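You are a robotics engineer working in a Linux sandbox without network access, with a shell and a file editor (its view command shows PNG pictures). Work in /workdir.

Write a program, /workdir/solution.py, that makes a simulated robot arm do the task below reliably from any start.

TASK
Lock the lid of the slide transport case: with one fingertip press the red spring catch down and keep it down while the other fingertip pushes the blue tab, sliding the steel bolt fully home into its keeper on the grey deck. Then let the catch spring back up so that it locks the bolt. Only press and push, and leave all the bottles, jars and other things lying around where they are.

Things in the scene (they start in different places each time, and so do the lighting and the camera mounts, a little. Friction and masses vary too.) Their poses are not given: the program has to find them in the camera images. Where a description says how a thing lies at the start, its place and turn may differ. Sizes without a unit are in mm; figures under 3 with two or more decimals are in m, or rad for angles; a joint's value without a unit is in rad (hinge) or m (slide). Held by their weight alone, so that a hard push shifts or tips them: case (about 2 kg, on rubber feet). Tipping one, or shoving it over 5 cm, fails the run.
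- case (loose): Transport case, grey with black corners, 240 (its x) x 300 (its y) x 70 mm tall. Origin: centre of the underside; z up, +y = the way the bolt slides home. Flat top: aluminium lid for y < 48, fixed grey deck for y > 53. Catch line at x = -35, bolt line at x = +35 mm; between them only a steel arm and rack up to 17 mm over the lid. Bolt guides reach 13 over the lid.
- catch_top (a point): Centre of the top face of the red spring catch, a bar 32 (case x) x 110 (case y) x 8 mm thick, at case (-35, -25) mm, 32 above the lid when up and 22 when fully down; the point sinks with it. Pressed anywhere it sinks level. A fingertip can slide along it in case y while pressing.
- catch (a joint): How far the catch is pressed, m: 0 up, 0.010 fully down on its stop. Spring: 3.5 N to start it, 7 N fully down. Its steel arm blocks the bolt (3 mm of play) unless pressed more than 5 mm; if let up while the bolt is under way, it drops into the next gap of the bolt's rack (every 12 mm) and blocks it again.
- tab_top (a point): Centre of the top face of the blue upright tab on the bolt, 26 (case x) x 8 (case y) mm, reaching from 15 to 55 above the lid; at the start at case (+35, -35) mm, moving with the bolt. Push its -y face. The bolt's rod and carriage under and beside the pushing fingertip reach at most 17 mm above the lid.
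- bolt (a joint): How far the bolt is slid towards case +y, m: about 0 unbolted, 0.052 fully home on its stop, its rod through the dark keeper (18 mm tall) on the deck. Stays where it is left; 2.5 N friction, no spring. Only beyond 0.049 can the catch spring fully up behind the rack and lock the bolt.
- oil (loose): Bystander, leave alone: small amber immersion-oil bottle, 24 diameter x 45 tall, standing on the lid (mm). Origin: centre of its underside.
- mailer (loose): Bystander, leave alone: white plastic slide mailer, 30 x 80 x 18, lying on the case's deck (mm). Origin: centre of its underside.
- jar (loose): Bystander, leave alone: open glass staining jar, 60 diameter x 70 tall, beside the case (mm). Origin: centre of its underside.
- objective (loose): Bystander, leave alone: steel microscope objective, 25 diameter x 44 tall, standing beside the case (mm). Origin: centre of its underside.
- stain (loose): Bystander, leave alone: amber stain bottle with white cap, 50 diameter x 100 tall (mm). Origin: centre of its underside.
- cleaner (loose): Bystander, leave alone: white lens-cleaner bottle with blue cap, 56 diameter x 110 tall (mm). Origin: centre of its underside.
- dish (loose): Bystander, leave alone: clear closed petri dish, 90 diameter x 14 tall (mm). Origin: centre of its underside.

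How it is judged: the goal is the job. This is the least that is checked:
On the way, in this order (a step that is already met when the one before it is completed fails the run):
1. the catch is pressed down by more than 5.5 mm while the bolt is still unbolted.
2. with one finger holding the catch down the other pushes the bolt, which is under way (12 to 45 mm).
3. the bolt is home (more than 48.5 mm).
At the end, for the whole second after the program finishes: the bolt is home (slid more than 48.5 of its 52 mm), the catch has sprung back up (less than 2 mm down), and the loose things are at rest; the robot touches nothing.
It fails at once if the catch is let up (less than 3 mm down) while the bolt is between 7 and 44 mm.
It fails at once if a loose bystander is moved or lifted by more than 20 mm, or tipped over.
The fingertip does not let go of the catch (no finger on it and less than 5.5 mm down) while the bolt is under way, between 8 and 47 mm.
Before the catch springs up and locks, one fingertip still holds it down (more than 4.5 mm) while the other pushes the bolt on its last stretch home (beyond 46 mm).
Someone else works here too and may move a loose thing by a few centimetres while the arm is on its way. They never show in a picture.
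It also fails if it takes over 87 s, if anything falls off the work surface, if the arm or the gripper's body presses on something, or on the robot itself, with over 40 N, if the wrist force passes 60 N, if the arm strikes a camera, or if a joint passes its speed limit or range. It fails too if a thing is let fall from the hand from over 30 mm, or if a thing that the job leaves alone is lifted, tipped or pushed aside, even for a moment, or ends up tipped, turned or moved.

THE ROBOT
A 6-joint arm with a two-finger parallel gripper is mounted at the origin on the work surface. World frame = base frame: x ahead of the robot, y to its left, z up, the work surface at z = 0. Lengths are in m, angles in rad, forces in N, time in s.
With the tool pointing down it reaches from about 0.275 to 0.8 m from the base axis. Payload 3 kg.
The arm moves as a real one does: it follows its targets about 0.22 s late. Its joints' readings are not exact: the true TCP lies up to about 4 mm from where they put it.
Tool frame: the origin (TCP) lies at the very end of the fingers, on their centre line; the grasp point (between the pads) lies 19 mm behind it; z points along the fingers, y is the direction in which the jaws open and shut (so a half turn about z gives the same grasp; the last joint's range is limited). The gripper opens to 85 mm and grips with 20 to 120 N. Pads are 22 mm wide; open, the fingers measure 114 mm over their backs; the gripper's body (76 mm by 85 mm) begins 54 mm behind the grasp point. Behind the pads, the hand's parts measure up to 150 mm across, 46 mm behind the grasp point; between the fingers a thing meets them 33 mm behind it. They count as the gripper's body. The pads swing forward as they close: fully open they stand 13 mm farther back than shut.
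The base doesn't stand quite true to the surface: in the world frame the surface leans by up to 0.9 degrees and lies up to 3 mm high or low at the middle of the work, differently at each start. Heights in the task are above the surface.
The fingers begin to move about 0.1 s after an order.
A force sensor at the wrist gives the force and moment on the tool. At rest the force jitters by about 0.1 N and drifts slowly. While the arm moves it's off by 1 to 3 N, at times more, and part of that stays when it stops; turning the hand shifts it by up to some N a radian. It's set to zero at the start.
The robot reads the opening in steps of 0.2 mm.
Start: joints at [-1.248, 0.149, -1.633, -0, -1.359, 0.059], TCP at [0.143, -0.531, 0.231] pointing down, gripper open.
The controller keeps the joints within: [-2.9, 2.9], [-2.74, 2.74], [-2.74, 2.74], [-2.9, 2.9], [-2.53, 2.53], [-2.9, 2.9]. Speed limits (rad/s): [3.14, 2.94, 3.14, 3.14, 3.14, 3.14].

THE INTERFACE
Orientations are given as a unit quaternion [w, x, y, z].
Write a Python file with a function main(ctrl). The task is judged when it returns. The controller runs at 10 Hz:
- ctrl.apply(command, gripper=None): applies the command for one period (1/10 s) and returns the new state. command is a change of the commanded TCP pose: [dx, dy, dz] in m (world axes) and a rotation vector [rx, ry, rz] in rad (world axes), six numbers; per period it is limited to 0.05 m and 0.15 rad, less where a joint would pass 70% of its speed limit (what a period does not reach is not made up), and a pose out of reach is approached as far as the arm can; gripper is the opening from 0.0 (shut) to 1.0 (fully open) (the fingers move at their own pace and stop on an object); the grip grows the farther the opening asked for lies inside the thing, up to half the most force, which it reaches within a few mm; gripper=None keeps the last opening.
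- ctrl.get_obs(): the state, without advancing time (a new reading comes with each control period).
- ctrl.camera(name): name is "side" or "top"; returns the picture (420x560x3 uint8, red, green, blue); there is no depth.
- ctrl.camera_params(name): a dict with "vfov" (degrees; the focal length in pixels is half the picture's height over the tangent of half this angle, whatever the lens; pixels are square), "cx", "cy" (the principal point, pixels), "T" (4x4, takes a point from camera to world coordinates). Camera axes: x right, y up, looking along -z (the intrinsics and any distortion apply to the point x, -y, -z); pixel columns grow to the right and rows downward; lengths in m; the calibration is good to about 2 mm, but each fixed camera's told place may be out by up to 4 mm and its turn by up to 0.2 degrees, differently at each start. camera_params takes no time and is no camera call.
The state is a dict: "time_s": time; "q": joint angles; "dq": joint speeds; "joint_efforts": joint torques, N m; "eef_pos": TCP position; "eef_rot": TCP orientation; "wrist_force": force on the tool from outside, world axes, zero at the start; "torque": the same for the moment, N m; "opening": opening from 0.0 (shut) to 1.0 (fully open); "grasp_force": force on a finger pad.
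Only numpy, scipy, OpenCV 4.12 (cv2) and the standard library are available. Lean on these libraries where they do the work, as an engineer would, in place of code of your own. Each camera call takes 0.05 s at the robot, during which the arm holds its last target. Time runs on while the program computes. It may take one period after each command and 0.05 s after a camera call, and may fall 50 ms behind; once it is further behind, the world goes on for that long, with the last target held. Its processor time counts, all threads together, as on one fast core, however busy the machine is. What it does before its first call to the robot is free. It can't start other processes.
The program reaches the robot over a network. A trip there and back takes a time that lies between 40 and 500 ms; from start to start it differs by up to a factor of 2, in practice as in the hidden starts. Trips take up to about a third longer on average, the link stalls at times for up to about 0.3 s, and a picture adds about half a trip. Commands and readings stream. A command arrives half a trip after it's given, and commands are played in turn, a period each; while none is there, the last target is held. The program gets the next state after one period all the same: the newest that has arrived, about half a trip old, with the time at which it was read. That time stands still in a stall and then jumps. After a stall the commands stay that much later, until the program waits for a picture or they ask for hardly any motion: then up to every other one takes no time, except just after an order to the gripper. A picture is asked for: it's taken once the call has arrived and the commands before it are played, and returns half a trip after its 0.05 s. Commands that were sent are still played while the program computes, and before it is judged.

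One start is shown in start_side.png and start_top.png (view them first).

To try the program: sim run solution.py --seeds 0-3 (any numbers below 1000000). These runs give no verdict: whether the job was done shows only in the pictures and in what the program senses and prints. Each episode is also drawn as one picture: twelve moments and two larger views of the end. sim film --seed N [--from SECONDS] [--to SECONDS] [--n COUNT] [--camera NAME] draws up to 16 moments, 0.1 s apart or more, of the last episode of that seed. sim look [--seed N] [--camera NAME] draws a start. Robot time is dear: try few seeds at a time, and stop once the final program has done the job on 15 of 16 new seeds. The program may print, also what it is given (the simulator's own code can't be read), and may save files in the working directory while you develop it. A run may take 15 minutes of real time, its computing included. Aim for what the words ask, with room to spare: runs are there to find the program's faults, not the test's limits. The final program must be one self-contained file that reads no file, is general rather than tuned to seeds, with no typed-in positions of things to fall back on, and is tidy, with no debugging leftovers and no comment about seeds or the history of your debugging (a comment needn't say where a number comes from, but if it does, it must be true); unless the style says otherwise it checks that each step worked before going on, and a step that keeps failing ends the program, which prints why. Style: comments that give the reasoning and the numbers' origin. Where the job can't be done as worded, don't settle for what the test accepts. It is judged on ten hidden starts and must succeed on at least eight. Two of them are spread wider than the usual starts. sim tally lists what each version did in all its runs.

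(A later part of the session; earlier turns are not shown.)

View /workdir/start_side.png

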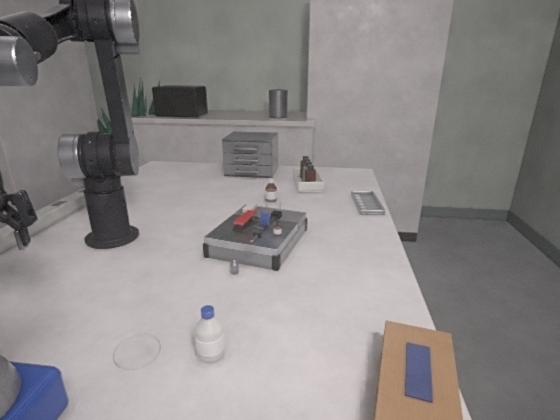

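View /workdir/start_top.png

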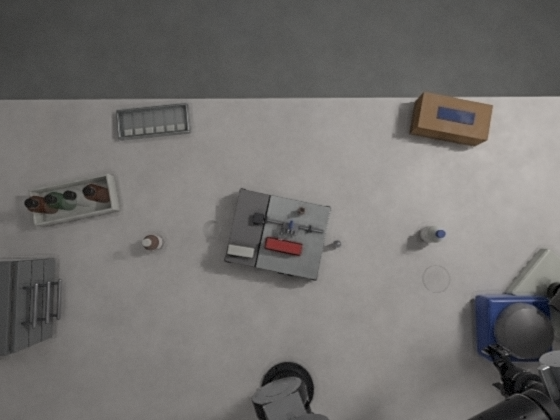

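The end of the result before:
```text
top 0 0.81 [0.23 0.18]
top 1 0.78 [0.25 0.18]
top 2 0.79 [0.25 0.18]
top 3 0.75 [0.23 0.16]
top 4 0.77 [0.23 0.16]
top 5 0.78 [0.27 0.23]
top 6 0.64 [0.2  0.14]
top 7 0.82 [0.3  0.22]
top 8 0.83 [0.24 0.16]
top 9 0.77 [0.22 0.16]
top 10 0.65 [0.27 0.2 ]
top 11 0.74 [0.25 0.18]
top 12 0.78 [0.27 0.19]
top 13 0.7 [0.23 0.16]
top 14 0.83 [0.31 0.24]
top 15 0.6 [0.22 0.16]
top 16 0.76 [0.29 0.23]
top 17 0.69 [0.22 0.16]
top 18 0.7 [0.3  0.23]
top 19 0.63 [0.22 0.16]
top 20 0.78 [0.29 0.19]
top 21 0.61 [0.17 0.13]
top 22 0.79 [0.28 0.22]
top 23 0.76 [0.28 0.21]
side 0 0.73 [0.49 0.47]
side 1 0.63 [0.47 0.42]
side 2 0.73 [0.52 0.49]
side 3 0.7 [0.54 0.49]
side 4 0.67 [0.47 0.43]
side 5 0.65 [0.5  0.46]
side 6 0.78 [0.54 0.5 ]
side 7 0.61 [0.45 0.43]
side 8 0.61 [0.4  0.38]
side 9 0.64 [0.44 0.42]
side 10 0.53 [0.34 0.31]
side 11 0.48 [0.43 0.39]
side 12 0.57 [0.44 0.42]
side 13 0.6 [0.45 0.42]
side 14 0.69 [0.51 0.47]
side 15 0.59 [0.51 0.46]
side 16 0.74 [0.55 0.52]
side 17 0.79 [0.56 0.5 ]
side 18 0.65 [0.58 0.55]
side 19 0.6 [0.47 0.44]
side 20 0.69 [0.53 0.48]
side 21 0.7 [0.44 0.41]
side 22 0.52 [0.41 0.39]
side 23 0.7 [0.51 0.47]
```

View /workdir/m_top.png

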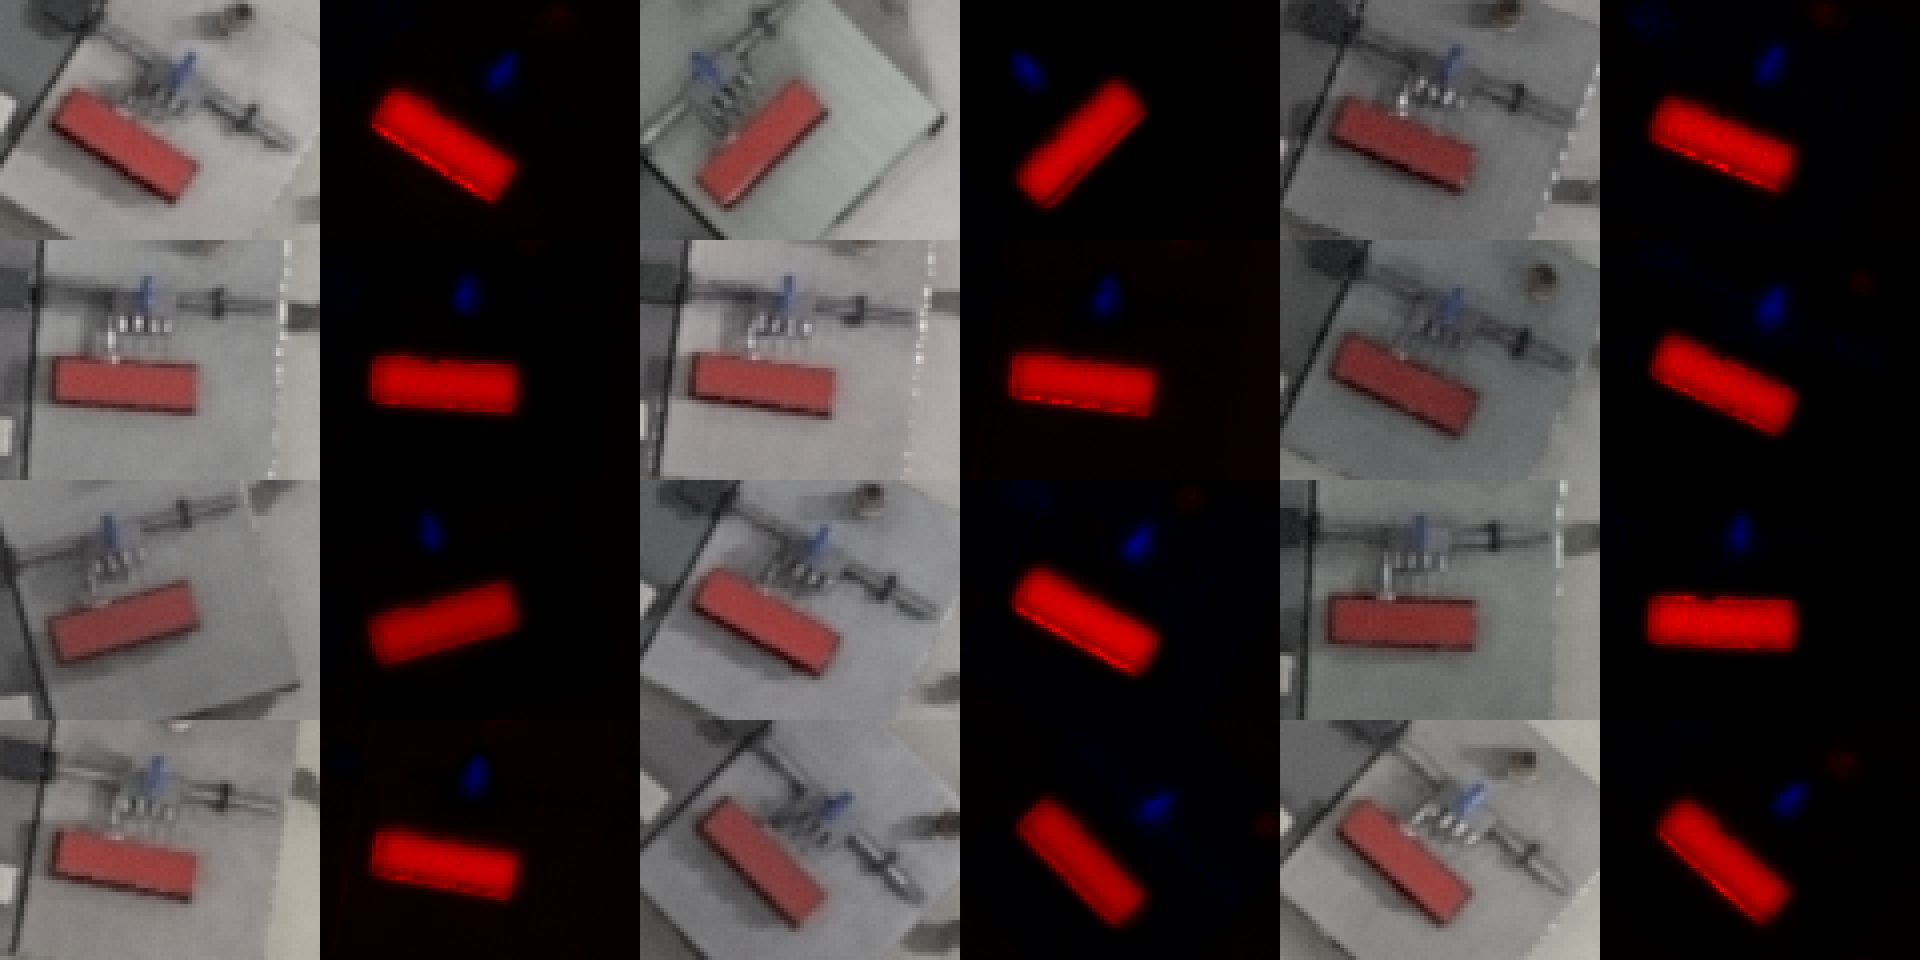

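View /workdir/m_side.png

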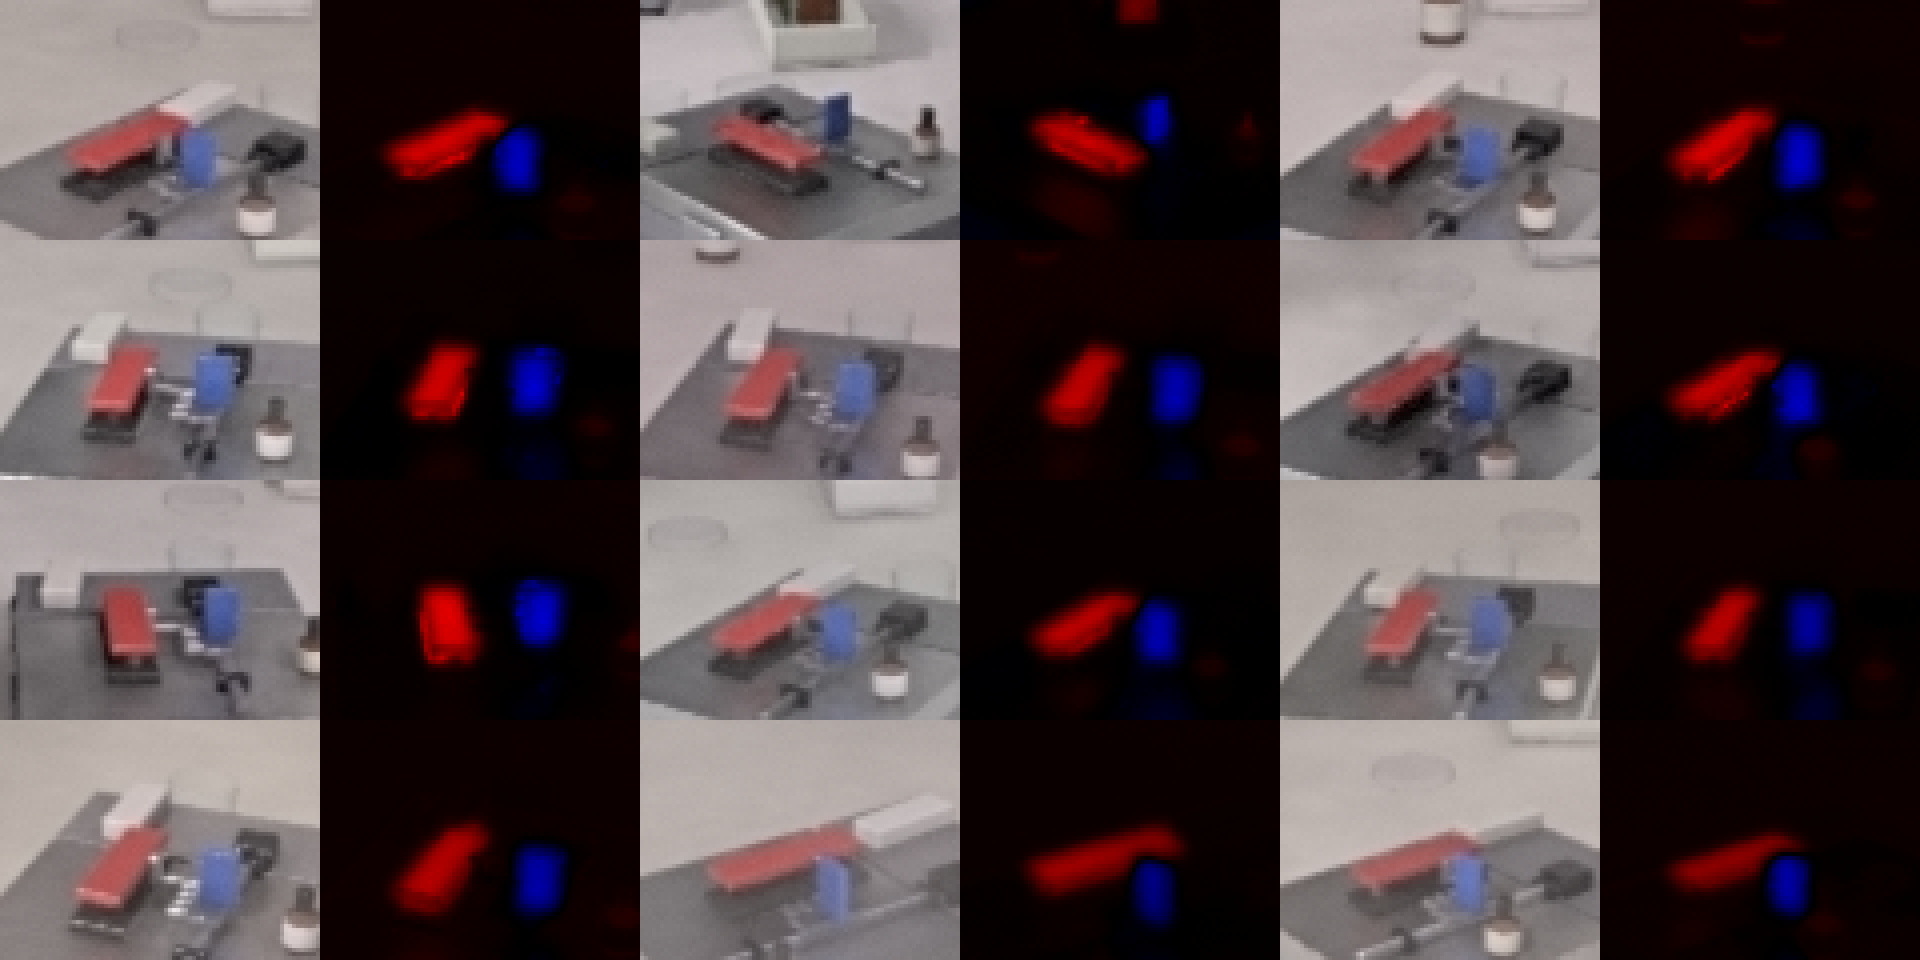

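```bash
cd /workdir; cat > base.py <<'E'
import cv2
import numpy as np
from scipy.spatial.transform import Rotation

LID = 0.070
CATCH_CENTRE = np.array([-0.035, -0.025, LID + 0.028])
TAB_CENTRE = np.array([0.035, -0.035, LID + 0.035])

class Picture:
    def __init__(self, ctrl, name):
        params = ctrl.camera_params(name)
        image = ctrl.camera(name).astype(np.float32)
        self.pose = np.asarray(params["T"], float)
        self.centre = np.array([params["cx"], params["cy"]])
        self.focal = image.shape[0] / 2 / np.tan(np.radians(params["vfov"]) / 2)
        image *= 128 / np.median(image[::4, ::4].reshape(-1, 3), axis=0)
        r, g, b = np.moveaxis(image, 2, 0)
        self.red = r - np.maximum(g, b)
        self.blue = b - np.maximum(r, g)
        self.level = image.mean(axis=2) + 20
    def project(self, point):
        p = (point - self.pose[:3, 3]) @ self.pose[:3, :3]
        return self.centre + self.focal * p[..., :2] * [1, -1] / -p[..., 2:]
    def on_plane(self, pixels, height):
        u = (np.atleast_2d(pixels) - self.centre) / self.focal
        rays = np.c_[u[:, 0], -u[:, 1], -np.ones(len(u))] @ self.pose[:3, :3].T
        return self.pose[:3, 3] + rays * (height - self.pose[2, 3]) / rays[:, 2:]
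    def blobs(self, colour, least):
        n, labels, stats, _ = cv2.connectedComponentsWithStats((colour > least * self.level).astype(np.uint8))
        for i in range(1, n):
            if 6 <= stats[i, cv2.CC_STAT_AREA] <= 1500:
                rows, cols = np.nonzero(labels == i)
                v = colour[rows, cols]; peak=np.percentile(v, 90)
                w = np.clip((v / peak - 0.3) / 0.4, 0, 1)
                yield np.c_[cols, rows], w

def survey(top, dbg=False):
    tabs=[np.average(top.on_plane(p, TAB_CENTRE[2]),axis=0,weights=w) for p,w in top.blobs(top.blue,0.08)]
    for p,w in top.blobs(top.red,0.2):
        pts=top.on_plane(p,CATCH_CENTRE[2])[:,:2]
        c=np.average(pts,axis=0,weights=w)
        ev,vec=np.linalg.eigh(np.cov(pts.T,aweights=w,ddof=0)); size=np.sqrt(12*np.abs(ev))
        if abs(size[1]-.11)>.015 or abs(size[0]-.032)>.012: continue
        for t in tabs:
            for s in (1,-1):
                ay=s*vec[:,1]; ax=np.array([ay[1],-ay[0]])
                dx,dy=(t[:2]-c)@ax,(t[:2]-c)@ay+.010
                if abs(dx-.07)<.012 and -.012<dy<.064:
                    if dbg: print(np.round(size*1e3,1),round(dx*1e3,1),round(dy*1e3,1),len(tabs))
                    yaw=np.arctan2(ax[1],ax[0])
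                    return c+.035*ax+.025*ay,yaw,dy
E
cat > t.py <<'E'
from base import *
import pickle
d=pickle.load(open('data/p_464410.pkl','rb'))
class C:
    def __init__(s,k): s.k=k
    def camera_params(s,n): return d[n][1]
    def camera(s,n): return cv2.imread(f'data/l_{s.k}_{n}.png')[...,::-1]
for k in range(24):
    top=Picture(C(k),'top'); r=survey(top,True)
    o,yaw,_=r
    R=Rotation.from_euler('z',yaw).as_matrix()
    xs,ys=np.meshgrid(np.arange(.06,.118,.001),np.arange(-.145,.04,.001))
    px=top.project(np.dstack([xs,ys,xs*0+.097])@R.T+[*o,0]).astype(np.float32)
    m=cv2.remap(cv2.GaussianBlur(top.red,(0,0),1.5),px[...,0],px[...,1],1); i=np.unravel_index(m.argmax(),m.shape)
    print('    ',k,o.round(3),np.degrees(yaw).round(1),'oil',xs[i].round(3),ys[i].round(3),m.max().round(1))
E
python3 t.py
cat > logw.py <<'E'

_main = main
def main(ctrl):
    import pickle
    log, pics = [], []
    class W:
        def apply(s, c, gripper=None):
            o = ctrl.apply(c, gripper); log.append((np.array(c), o)); return o
        def camera(s, n):
            im = ctrl.camera(n); pics.append((n, len(log), im)); return im
        def __getattr__(s, k): return getattr(ctrl, k)
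    try: _main(W())
    finally:
        key = int(ctrl.camera_params('top')['T'][0][3] * 1e6); print('log', key)
        pickle.dump((log, pics, {n: ctrl.camera_params(n) for n in ('top', 'side')}), open('data/log_%d.pkl' % key, 'wb'))
E
cat base.py - logw.py > exp.py <<'E'
def main(ctrl):
    o,yaw,b=survey(Picture(ctrl,'top'),True); ctrl.camera('side')
    s=ctrl.get_obs(); st=dict(p=s['eef_pos'].copy(),R=Rotation.from_quat(np.roll(s['eef_rot'],-1)))
    def go(p,R,v,g=None):
        dp=p-st['p']; dr=(R*st['R'].inv()).as_rotvec()
        n=int(max(np.linalg.norm(dp)/v*10,np.linalg.norm(dr)/.06,1))
        for i in range(n): s=ctrl.apply(np.r_[dp,dr]/n,g)
        st.update(p=p,R=R); return s
    def wait(n):
        for i in range(n): s=ctrl.apply(np.zeros(6))
        return s
    def W(x,y,z): return Rotation.from_euler('z',yaw).apply([x,y,z+LID])+[*o,0]
    az=np.arctan2(o[1],o[0]); ty=az+(yaw+np.pi/2-az+np.pi/2)%np.pi-np.pi/2
    R=Rotation.from_euler('xz',[np.pi,ty])
    go(W(0,-.062,.15)+[0,-.2,0],R,.2,.7); wait(8)
    o,yaw,b=survey(Picture(ctrl,'top'),True); ctrl.camera('side'); print(o,yaw)
    go(W(0,-.062,.15),R,.15); go(W(0,-.062,.075),R,.1); s=wait(10)
    ctrl.camera('top');ctrl.camera('side'); print(s['eef_pos']-st['p'],s['q'],s['opening'])
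    go(W(0,-.062,.042),R,.04); s=wait(12); f0=s['wrist_force']; z=.042
    while z>.005:
        z-=.0003 if s['wrist_force'][2]-f0[2]<4 else .00015
        s=go(W(0,-.062,z),R,1)
        if s['wrist_force'][2]-f0[2]>11: break
    wait(8); z+=.002; print(z); go(W(0,-.062,z),R,.005); s=wait(8); ctrl.camera('side')
    y=-.062; ay=W(0,1,0)-W(0,0,0)
    while y<.012:
        y+=.0008 if y<-.008 else .0002
        s=go(W(0,y,z),R,1)
        if (s['wrist_force']-f0)@ay<-17: break
    print(y); wait(5); ctrl.camera('side'); go(W(0,y-.004,z),R,.01); go(W(0,y-.004,.05),R,.02);go(W(0,y-.004,.15),R,.1)
    go(W(0,-.062,.15)+[0,-.2,0],R,.2); wait(8)
    print(survey(Picture(ctrl,'top'),True)); ctrl.camera('side')
E
sim run exp.py --seeds 0
```

```text
[ 33.1 107.4] 71.0 1.6 6
     0 [ 0.625 -0.044] -33.2 oil 0.095 -0.045 3.1
[ 32.7 104.5] 67.8 0.6 5
     1 [0.623 0.119] 44.2 oil 0.084 -0.084 4.9
[ 32.  104.4] 70.0 -0.3 6
     2 [ 0.615 -0.012] -23.0 oil 0.088 -0.058 4.4
[ 31.8 104.8] 69.0 -2.0 5
     3 [ 0.585 -0.033] -4.7 oil 0.083 -0.082 2.1
[ 31.8 104.1] 66.7 1.3 4
     4 [ 0.615 -0.072] -8.2 oil 0.09 -0.085 3.1
[ 32.  105.4] 68.8 1.2 4
     5 [ 0.581 -0.007] -25.8 oil 0.081 -0.088 4.0
[ 32.5 105.6] 68.3 0.9 4
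     6 [ 0.546 -0.024] 15.3 oil 0.096 -0.067 3.3
[ 32.7 106.4] 72.4 2.4 4
     7 [ 0.615 -0.012] -29.2 oil 0.087 -0.049 2.7
[ 32.  105.2] 67.3 -1.4 5
     8 [0.497 0.016] -2.8 oil 0.094 -0.086 4.2
[ 31.8 104.4] 70.4 -0.2 6
     9 [ 0.661 -0.119] -10.9 oil 0.092 -0.044 5.2
[ 31.1 102. ] 69.2 -0.9 4
     10 [ 0.564 -0.14 ] -45.8 oil 0.086 -0.105 3.3
[ 32.1 104.2] 69.0 2.6 4
     11 [ 0.602 -0.038] -42.1 oil 0.081 -0.043 4.5
[ 32.3 106. ] 69.5 2.4 5
     12 [0.554 0.076] -27.6 oil 0.086 -0.1 5.3
[ 31.9 105. ] 69.4 3.2 4
     13 [0.616 0.077] -31.7 oil 0.082 -0.044 2.6
[ 32.9 105.8] 69.3 -0.7 5
     14 [0.676 0.068] 19.0 oil 0.091 -0.075 3.9
[ 32.2 105.1] 68.9 0.7 5
     15 [0.529 0.014] -42.4 oil 0.088 -0.107 3.6
[ 32.2 105. ] 71.2 -1.2 3
     16 [ 0.628 -0.118] 7.5 oil 0.088 -0.114 6.6
[ 31.9 105. ] 68.5 -1.6 4
     17 [ 0.538 -0.06 ] 2.4 oil 0.085 -0.087 2.4
[ 31.1 103.5] 69.8 2.1 11
     18 [ 0.654 -0.017] -22.0 oil 0.1 -0.071 1.9
[ 30.9 103.5] 69.8 3.5 6
     19 [0.619 0.1  ] -15.6 oil 0.085 -0.061 0.8
[ 32.2 105.4] 67.4 -0.4 19
     20 [0.576 0.043] 15.0 oil 0.088 -0.11 4.4
[ 32.6 106.4] 70.6 1.0 6
     21 [0.578 0.043] -24.4 oil 0.09 -0.041 4.6
[ 31.9 105.9] 71.6 -0.9 5
     22 [ 0.597 -0.002] 27.4 oil 0.091 -0.04 0.4
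[ 31.4 103.4] 70.0 1.2 7
     23 [0.676 0.017] -34.5 oil 0.088 -0.049 2.6
seed 0: ran (36.83 s)
  peaks (forces smoothed over 0.04 s; joint_speed as a share of its limit): {'wrist_N': 39.46, 'joint_speed': 0.14}
  printed:
    [ 33.1 107.5] 70.7 2.2 6
    [ 33. 107.] 70.9 0.9 3
    [ 0.62558141 -0.0434286 ] -0.5792409779364297
    [ 2.63011076e-04 -8.19263236e-05  1.18170462e-03] [-0.10660167  0.3379365  -1.5844556   0.00161637 -1.21813086 -1.09855803] 0.7008899297423887
    0.018049999999999858
    -0.05159999999999997
    [ 33.  107.4] 71.6 1.1 3
    (array([ 0.62744056, -0.04048116]), np.float64(-0.5778832454426722), np.float64(0.0010576419131777016))
    log 464410
seed 0 drawn, picture: /workdir/pics/film_3_0.png
1 run
```

```bash
cd /workdir; cat > show.py <<'E'
import pickle,sys,numpy as np
from scipy.spatial.transform import Rotation as Ro
log,pics,par=pickle.load(open(f'data/log_{sys.argv[1]}.pkl','rb'))
a,b=int(sys.argv[2]),int(sys.argv[3]); st=int(sys.argv[4]) if len(sys.argv)>4 else 1
cmd=log[0][1]['eef_pos']+np.cumsum([c[:3] for c,o in log],axis=0)
k=np.argmin([o['eef_pos'][2] for c,o in log]); R=Ro.from_quat(np.roll(log[k][1]['eef_rot'],-1))
ax=R.apply([0,1,0]); ax*=np.sign(ax[0]); C=Ro.from_euler('z',np.arctan2(ax[1],ax[0])).inv()
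np.set_printoptions(precision=2,suppress=True,linewidth=200,floatmode='fixed',sign=' ')
print([(n,i) for n,i,_ in pics],len(log))
for i in range(a,min(b,len(log)),st):
    o=log[i][1]; Rr=Ro.from_quat(np.roll(o['eef_rot'],-1))
    print(i,'%.2f'%o['time_s'],C.apply(cmd[i])*1e3,C.apply(o['eef_pos'])*1e3,'F',C.apply(o['wrist_force']),'M',C.apply(o['torque']),'%.3f %.1f'%(o['opening'],o['grasp_force']))
E
python3 show.py 464410 60 290 2
```

View /workdir/pics/film_3_0.png

```text
[('top', 0), ('side', 0), ('top', 46), ('side', 46), ('top', 76), ('side', 76), ('side', 226), ('side', 244), ('top', 289), ('side', 289)] 289
60 8.61 [ 548.09  242.35  198.56] [ 583.78  187.74  220.63] F [ 0.48 -2.37 -1.24] M [-0.04  0.01  0.01] 0.701 0.0
62 8.79 [ 548.09  242.35  177.13] [ 568.98  210.67  220.63] F [ 0.71 -0.79 -0.13] M [-0.06  0.01  0.01] 0.701 0.0
64 9.01 [ 548.09  242.35  155.70] [ 553.51  235.01  218.67] F [-0.27 -0.85  1.11] M [-0.02  0.03  0.02] 0.701 0.0
66 9.15 [ 548.09  242.35  144.98] [ 549.68  240.79  211.53] F [ 0.07 -0.90  0.37] M [-0.03  0.01  0.00] 0.701 0.0
68 9.41 [ 548.09  242.35  144.98] [ 549.03  242.25  189.19] F [-0.47 -1.72  1.47] M [-0.05  0.00  0.01] 0.701 0.0
70 9.60 [ 548.09  242.35  144.98] [ 548.44  242.22  166.26] F [ 1.31 -1.28  1.28] M [-0.05  0.01  0.03] 0.701 0.0
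72 9.82 [ 548.09  242.35  144.98] [ 547.90  242.12  148.66] F [ 0.04 -1.16 -0.54] M [-0.05  0.01  0.00] 0.701 0.0
74 10.01 [ 548.09  242.35  144.98] [ 548.32  242.42  146.45] F [-0.28 -1.46 -0.02] M [-0.06  0.01  0.02] 0.701 0.0
76 11.50 [ 548.09  242.35  140.86] [ 548.40  241.95  145.59] F [-0.15 -1.25 -0.05] M [-0.04  0.01  0.01] 0.701 0.0
78 11.69 [ 548.09  242.35  132.61] [ 548.37  241.96  145.55] F [-0.19 -1.30  0.12] M [-0.03  0.00 -0.00] 0.701 0.0
80 11.89 [ 548.09  242.35  124.36] [ 548.39  241.96  145.56] F [ 0.07 -1.27 -0.00] M [-0.05  0.01  0.01] 0.701 0.0
82 12.09 [ 548.09  242.35  116.11] [ 548.40  241.95  141.19] F [ 0.11 -0.95 -0.05] M [-0.04  0.00  0.02] 0.701 0.0
84 12.29 [ 548.09  242.35  111.98] [ 548.33  241.93  133.79] F [-0.35 -1.13 -0.25] M [-0.05  0.01  0.00] 0.701 0.0
86 12.49 [ 548.09  242.35  111.98] [ 548.41  241.97  126.60] F [-0.64 -0.76  0.06] M [-0.03  0.00  0.01] 0.701 0.0
88 12.67 [ 548.09  242.35  111.98] [ 548.43  241.96  119.64] F [-0.40 -1.79 -0.17] M [-0.04  0.00  0.02] 0.701 0.0
90 12.89 [ 548.09  242.35  111.98] [ 548.24  241.88  113.43] F [-0.14 -1.52 -0.08] M [-0.05  0.01  0.01] 0.701 0.0
92 13.07 [ 548.09  242.35  111.98] [ 548.44  241.98  112.87] F [ 0.13 -1.25 -0.03] M [-0.04  0.00  0.01] 0.701 0.0
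94 13.23 [ 548.09  242.35  111.98] [ 548.43  241.98  112.73] F [ 0.01 -1.29  0.04] M [-0.05 -0.00  0.02] 0.701 0.0
96 13.49 [ 548.09  242.35  111.68] [ 548.40  241.96  112.60] F [-0.23 -1.44  0.09] M [-0.06 -0.00  0.02] 0.701 0.0
98 13.67 [ 548.09  242.35  111.08] [ 548.40  241.96  112.58] F [-0.06 -1.35  0.08] M [-0.06  0.01  0.03] 0.701 0.0
100 13.88 [ 548.09  242.35  110.48] [ 548.40  241.95  112.55] F [-0.05 -1.45 -0.02] M [-0.03  0.00  0.02] 0.701 0.0
102 14.10 [ 548.09  242.35  109.88] [ 548.20  241.87  112.18] F [-0.54 -1.42  0.39] M [-0.05  0.02  0.01] 0.701 0.0
104 14.30 [ 548.09  242.35  109.28] [ 548.41  241.98  111.59] F [-0.26 -1.23  0.14] M [-0.06  0.01  0.01] 0.701 0.0
106 14.46 [ 548.09  242.35  108.68] [ 548.41  241.95  111.18] F [-0.06 -1.44  0.06] M [-0.05  0.00  0.02] 0.701 0.0
108 14.68 [ 548.09  242.35  108.08] [ 548.40  241.96  110.61] F [-0.11 -1.52  0.01] M [-0.06 -0.00  0.00] 0.701 0.0
110 14.89 [ 548.09  242.35  107.48] [ 548.16  242.32  109.90] F [-0.09 -1.49  0.05] M [-0.05  0.00  0.01] 0.701 0.0
112 15.10 [ 548.09  242.35  106.88] [ 548.17  242.36  109.29] F [-0.23 -1.18  0.18] M [-0.05  0.00  0.02] 0.701 0.0
114 15.28 [ 548.09  242.35  106.28] [ 548.17  242.35  108.74] F [-0.12 -1.32  0.06] M [-0.04  0.00  0.02] 0.701 0.0
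116 15.47 [ 548.09  242.35  105.68] [ 548.18  242.34  108.20] F [-0.13 -1.49 -0.05] M [-0.05  0.00  0.01] 0.701 0.0
118 15.68 [ 548.09  242.35  105.08] [ 548.17  242.32  107.56] F [ 0.20 -1.18 -0.09] M [-0.05 -0.00  0.02] 0.701 0.0
120 15.88 [ 548.09  242.35  104.48] [ 548.17  242.35  107.05] F [-0.07 -1.28  0.03] M [-0.05  0.00  0.01] 0.701 0.0
122 15.98 [ 548.09  242.35  103.88] [ 548.17  242.33  106.73] F [-0.19 -1.08 -0.04] M [-0.03  0.01  0.01] 0.701 0.0
124 16.29 [ 548.09  242.35  103.28] [ 548.18  242.33  105.79] F [-0.12 -1.35  0.07] M [-0.05  0.01  0.01] 0.701 0.0
126 16.46 [ 548.09  242.35  102.68] [ 548.16  242.32  105.28] F [-0.19 -1.42  0.15] M [-0.04  0.00  0.00] 0.701 0.0
128 16.68 [ 548.09  242.35  102.08] [ 548.16  242.33  104.64] F [-0.33 -1.14  0.11] M [-0.04  0.01  0.01] 0.701 0.0
130 16.87 [ 548.09  242.35  101.48] [ 548.17  242.34  104.08] F [-0.09 -1.17 -0.07] M [-0.05  0.01  0.01] 0.701 0.0
132 17.10 [ 548.09  242.35  100.88] [ 548.16  242.34  103.37] F [-0.03 -1.08  0.24] M [-0.05 -0.00  0.02] 0.701 0.0
134 17.30 [ 548.09  242.35  100.28] [ 548.15  242.34  102.76] F [-0.24 -1.46 -0.02] M [-0.05 -0.01  0.01] 0.701 0.0
136 17.46 [ 548.09  242.35   99.68] [ 548.17  242.32  102.30] F [-0.11 -1.45 -0.15] M [-0.05 -0.00  0.02] 0.701 0.0
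138 17.69 [ 548.09  242.35   99.08] [ 548.16  242.34  101.60] F [-0.29 -1.57 -0.30] M [-0.05  0.00  0.01] 0.701 0.0
140 17.89 [ 548.09  242.35   98.48] [ 548.16  242.33  100.99] F [-0.39 -1.09 -0.14] M [-0.04 -0.00  0.02] 0.701 0.0
142 18.09 [ 548.09  242.35   97.88] [ 548.17  242.33  100.41] F [-0.25 -1.42  0.16] M [-0.06  0.01  0.01] 0.701 0.0
144 18.30 [ 548.09  242.35   97.28] [ 548.20  242.33   99.79] F [ 0.18 -1.24  0.01] M [-0.05  0.01  0.01] 0.701 0.0
146 18.43 [ 548.09  242.35   96.68] [ 548.17  242.32   99.39] F [-0.20 -1.40  0.20] M [-0.04  0.01  0.02] 0.701 0.0
148 18.68 [ 548.09  242.35   96.08] [ 548.32  242.12   98.73] F [-1.26  0.20  1.89] M [ 0.25  0.25 -0.04] 0.701 0.9
150 18.83 [ 548.09  242.35   95.48] [ 548.35  242.14   98.54] F [-2.21 -0.03  3.14] M [ 0.18  0.46 -0.02] 0.701 1.5
152 19.07 [ 548.09  242.35   94.88] [ 548.31  242.14   97.55] F [-1.79 -0.06  3.28] M [ 0.25  0.43 -0.04] 0.701 1.7
154 19.28 [ 548.09  242.35   94.28] [ 548.33  242.12   96.91] F [-1.83  0.39  3.62] M [ 0.30  0.42 -0.05] 0.701 1.8
156 19.45 [ 548.09  242.35   93.68] [ 548.32  242.12   96.39] F [-1.91  0.50  3.85] M [ 0.32  0.44 -0.04] 0.701 1.9
158 19.69 [ 548.09  242.35   93.08] [ 548.32  242.13   95.67] F [-1.70  0.74  4.10] M [ 0.34  0.45 -0.05] 0.701 2.0
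160 19.90 [ 548.09  242.35   92.78] [ 548.33  242.14   95.06] F [-2.04  0.63  4.38] M [ 0.37  0.47 -0.03] 0.701 2.1
162 20.03 [ 548.09  242.35   92.48] [ 548.32  242.15   94.65] F [-1.82  0.87  4.52] M [ 0.37  0.49 -0.04] 0.701 2.2
164 20.28 [ 548.09  242.35   92.18] [ 548.32  242.12   93.92] F [-1.90  0.83  4.85] M [ 0.40  0.50 -0.05] 0.701 2.3
166 20.48 [ 548.09  242.35   91.88] [ 548.32  242.14   93.52] F [-1.84  1.01  4.86] M [ 0.40  0.50 -0.06] 0.701 2.4
168 20.66 [ 548.09  242.35   91.58] [ 548.31  242.17   93.22] F [-1.74  1.13  4.79] M [ 0.42  0.49 -0.05] 0.701 2.4
170 20.88 [ 548.09  242.35   91.28] [ 548.32  242.15   92.90] F [-1.82  1.37  5.19] M [ 0.48  0.54 -0.08] 0.701 2.5
172 21.09 [ 548.09  242.35   90.98] [ 548.31  242.16   92.58] F [-1.89  1.53  5.21] M [ 0.51  0.56 -0.08] 0.701 2.6
174 21.28 [ 548.09  242.35   90.68] [ 548.31  242.15   92.30] F [-2.26  1.72  5.46] M [ 0.51  0.56 -0.08] 0.701 2.6
176 21.44 [ 548.09  242.35   90.38] [ 548.32  242.16   92.08] F [-2.30  1.61  5.62] M [ 0.51  0.57 -0.07] 0.701 2.6
178 21.68 [ 548.09  242.35   90.08] [ 548.34  242.13   91.73] F [-2.27  1.81  5.33] M [ 0.52  0.58 -0.08] 0.701 2.7
180 21.87 [ 548.09  242.35   89.78] [ 548.31  242.15   91.45] F [-2.19  1.83  5.80] M [ 0.53  0.59 -0.08] 0.701 2.8
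182 22.09 [ 548.09  242.35   89.48] [ 548.33  242.18   91.17] F [-2.35  1.75  5.84] M [ 0.53  0.61 -0.08] 0.701 2.8
184 22.15 [ 548.09  242.35   89.18] [ 548.33  242.15   91.04] F [-2.51  1.77  5.63] M [ 0.53  0.61 -0.08] 0.701 2.8
186 22.39 [ 548.09  242.35   88.88] [ 548.31  242.15   90.69] F [-2.51  1.80  5.79] M [ 0.54  0.62 -0.09] 0.701 2.9
188 22.67 [ 548.09  242.35   88.58] [ 548.33  242.16   90.34] F [-2.51  1.66  5.99] M [ 0.55  0.64 -0.09] 0.701 2.9
190 22.89 [ 548.09  242.35   88.28] [ 548.32  242.16   89.97] F [-2.51  2.16  6.15] M [ 0.54  0.64 -0.08] 0.701 3.0
192 23.09 [ 548.09  242.35   87.98] [ 548.33  242.16   89.68] F [-2.48  1.80  6.24] M [ 0.56  0.66 -0.09] 0.701 3.1
194 23.27 [ 548.09  242.35   87.68] [ 548.32  242.16   89.39] F [-2.70  1.90  6.22] M [ 0.57  0.68 -0.09] 0.701 3.1
196 23.43 [ 548.09  242.35   87.38] [ 548.33  242.15   89.19] F [-2.67  1.93  6.49] M [ 0.56  0.68 -0.08] 0.701 3.1
198 23.70 [ 548.09  242.35   87.08] [ 548.34  242.16   88.80] F [-2.77  1.72  6.70] M [ 0.57  0.70 -0.08] 0.701 3.2
200 23.86 [ 548.09  242.35   86.78] [ 548.31  242.18   88.56] F [-2.67  1.85  6.54] M [ 0.57  0.70 -0.08] 0.701 3.2
202 24.06 [ 548.09  242.35   86.48] [ 548.37  242.16   88.45] F [-3.22  1.61  9.03] M [ 0.53  0.89 -0.07] 0.701 4.6
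204 24.06 [ 548.09  242.35   86.18] [ 548.37  242.16   88.45] F [-3.22  1.61  9.03] M [ 0.53  0.89 -0.07] 0.701 4.6
206 24.49 [ 548.09  242.35   86.03] [ 548.39  242.18   88.31] F [-3.90  1.22 12.71] M [ 0.46  1.15 -0.07] 0.701 6.3
208 24.62 [ 548.09  242.35   86.03] [ 548.41  242.19   88.29] F [-4.24  1.19 13.41] M [ 0.45  1.22 -0.06] 0.701 6.7
210 24.90 [ 548.09  242.35   86.03] [ 548.43  242.22   88.12] F [-5.00  0.65 16.90] M [ 0.38  1.48 -0.05] 0.701 8.4
212 25.04 [ 548.09  242.35   86.03] [ 548.42  242.22   88.10] F [-5.14  0.48 17.54] M [ 0.37  1.54 -0.04] 0.701 8.7
214 25.28 [ 548.09  242.35   86.53] [ 548.44  242.21   88.10] F [-5.22  0.40 17.74] M [ 0.36  1.55 -0.04] 0.701 8.8
216 25.49 [ 548.09  242.35   87.53] [ 548.45  242.21   88.14] F [-5.25  0.65 17.65] M [ 0.36  1.55 -0.03] 0.701 8.8
218 25.65 [ 548.09  242.35   88.03] [ 548.43  242.22   88.09] F [-5.22  0.50 17.68] M [ 0.35  1.56 -0.04] 0.701 8.8
220 25.78 [ 548.09  242.35   88.03] [ 548.44  242.21   88.10] F [-5.24  0.65 17.73] M [ 0.36  1.56 -0.03] 0.701 8.8
222 26.09 [ 548.09  242.35   88.03] [ 548.43  242.19   88.11] F [-5.24  0.43 17.68] M [ 0.36  1.56 -0.03] 0.701 8.8
224 26.28 [ 548.09  242.35   88.03] [ 548.44  242.22   88.10] F [-5.32  0.52 17.70] M [ 0.36  1.56 -0.04] 0.701 8.8
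226 27.12 [ 548.10  243.15   88.03] [ 548.45  242.19   88.10] F [-5.27  0.42 17.65] M [ 0.35  1.56 -0.04] 0.701 8.8
228 27.27 [ 548.10  244.75   88.03] [ 548.43  242.21   88.10] F [-5.34  0.53 17.79] M [ 0.36  1.55 -0.03] 0.701 8.8
230 27.52 [ 548.11  246.35   88.03] [ 548.45  242.21   88.13] F [-5.26  0.51 17.67] M [ 0.36  1.55 -0.04] 0.701 8.8
232 27.72 [ 548.11  247.95   88.03] [ 548.34  242.38   88.09] F [-3.35 -5.30 17.49] M [-0.75  1.17  0.15] 0.701 8.8
234 27.93 [ 548.12  249.55   88.03] [ 548.25  242.56   88.10] F [ -1.15 -12.02  17.53] M [-1.97  0.78  0.37] 0.701 8.9
236 28.12 [ 548.12  251.15   88.03] [ 548.15  242.65   87.71] F [  0.13 -14.41  26.88] M [-2.47  0.84  0.45] 0.701 13.6
238 28.33 [ 548.13  252.75   88.03] [ 548.26  242.80   87.65] F [ -1.46 -19.91  29.48] M [-3.47  1.21  0.62] 0.701 14.9
240 28.42 [ 548.13  252.75   88.03] [ 548.19  242.82   87.56] F [ -0.83 -21.43  30.82] M [-3.73  1.09  0.68] 0.701 15.5
242 28.69 [ 548.13  252.75   88.03] [ 548.26  243.71   87.52] F [ -1.70 -23.04  31.12] M [-4.09  1.34  0.73] 0.701 15.8
244 29.59 [ 548.12  251.42   88.03] [ 548.34  246.25   87.55] F [ -1.49 -23.71  31.28] M [-4.15  1.28  0.74] 0.701 15.9
246 29.75 [ 548.11  248.75   88.03] [ 548.36  246.27   87.58] F [ -1.38 -23.55  31.23] M [-4.16  1.28  0.75] 0.701 15.9
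248 30.00 [ 548.11  248.75   92.29] [ 548.35  246.26   87.56] F [ -1.43 -23.69  31.19] M [-4.15  1.28  0.74] 0.701 15.9
250 30.15 [ 548.11  248.75   96.55] [ 548.32  246.26   87.54] F [ -1.42 -23.79  31.31] M [-4.15  1.29  0.74] 0.701 15.9
252 30.38 [ 548.11  248.75  100.81] [ 548.34  246.27   87.53] F [ -1.39 -23.06  30.89] M [-4.06  1.27  0.72] 0.701 15.8
254 30.58 [ 548.11  248.75  105.07] [ 548.04  246.13   87.58] F [  4.07 -18.88  28.88] M [-3.26  0.20  0.57] 0.701 14.7
256 30.75 [ 548.11  248.75  109.33] [ 547.81  246.05   87.77] F [  7.76 -15.62  24.17] M [-2.67 -0.74  0.47] 0.701 12.2
258 30.96 [ 548.11  248.75  113.59] [ 547.16  246.11   88.98] F [ 5.59 -1.27  6.47] M [ 0.04 -0.90 -0.01] 0.701 3.0
260 31.19 [ 548.11  248.75  117.85] [ 546.84  245.98   93.58] F [ 3.89 -0.16  4.12] M [ 0.19 -0.63 -0.05] 0.701 2.2
262 31.38 [ 548.11  248.75  131.10] [ 546.02  246.63  101.23] F [-0.43 -1.65 -0.52] M [-0.06  0.01  0.01] 0.701 0.0
264 31.60 [ 548.11  248.75  153.32] [ 547.68  248.03  109.99] F [-0.09 -1.69  0.08] M [-0.03  0.01  0.01] 0.701 0.0
266 31.78 [ 548.11  248.75  175.54] [ 548.07  248.39  114.91] F [ 0.00 -0.79 -0.15] M [-0.05  0.00  0.02] 0.701 0.0
268 32.00 [ 548.11  248.75  197.76] [ 547.95  248.39  122.16] F [-0.34 -1.38 -0.67] M [-0.04  0.01  0.01] 0.701 0.0
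270 32.17 [ 548.11  248.75  219.98] [ 548.34  248.61  138.39] F [-0.55 -1.17  0.90] M [-0.04 -0.00  0.02] 0.701 0.0
272 32.35 [ 569.90  213.93  219.98] [ 548.53  248.72  157.43] F [-0.05 -1.83 -0.88] M [-0.05  0.01  0.01] 0.701 0.0
274 32.53 [ 591.68  179.10  219.98] [ 548.47  248.69  177.47] F [-0.34 -0.95 -0.07] M [-0.04  0.00  0.02] 0.701 0.0
276 32.80 [ 613.47  144.28  219.98] [ 548.50  248.72  206.91] F [-0.18 -1.50  0.26] M [-0.06  0.01  0.03] 0.701 0.0
278 32.96 [ 635.25  109.45  219.98] [ 554.26  241.62  218.61] F [ 0.18 -0.34 -0.54] M [ 0.02  0.03  0.02] 0.701 0.0
280 33.19 [ 657.04   74.63  219.98] [ 578.16  203.37  224.62] F [ 0.64 -0.07  0.41] M [-0.05  0.02  0.00] 0.701 0.0
282 33.37 [ 657.04   74.63  219.98] [ 596.97  172.87  224.45] F [ 0.38 -2.35  0.65] M [-0.03  0.01  0.01] 0.701 0.0
284 33.58 [ 657.04   74.63  219.98] [ 620.57  135.24  224.76] F [ 0.29 -1.34 -0.09] M [-0.05  0.01  0.00] 0.701 0.0
286 33.78 [ 657.04   74.63  219.98] [ 642.38  100.38  224.86] F [ 1.51 -1.94  0.82] M [-0.06  0.01  0.01] 0.701 0.0
288 34.00 [ 657.04   74.63  219.98] [ 655.02   77.98  221.22] F [ 0.47 -1.80  0.50] M [-0.07 -0.01  0.01] 0.701 0.0
```

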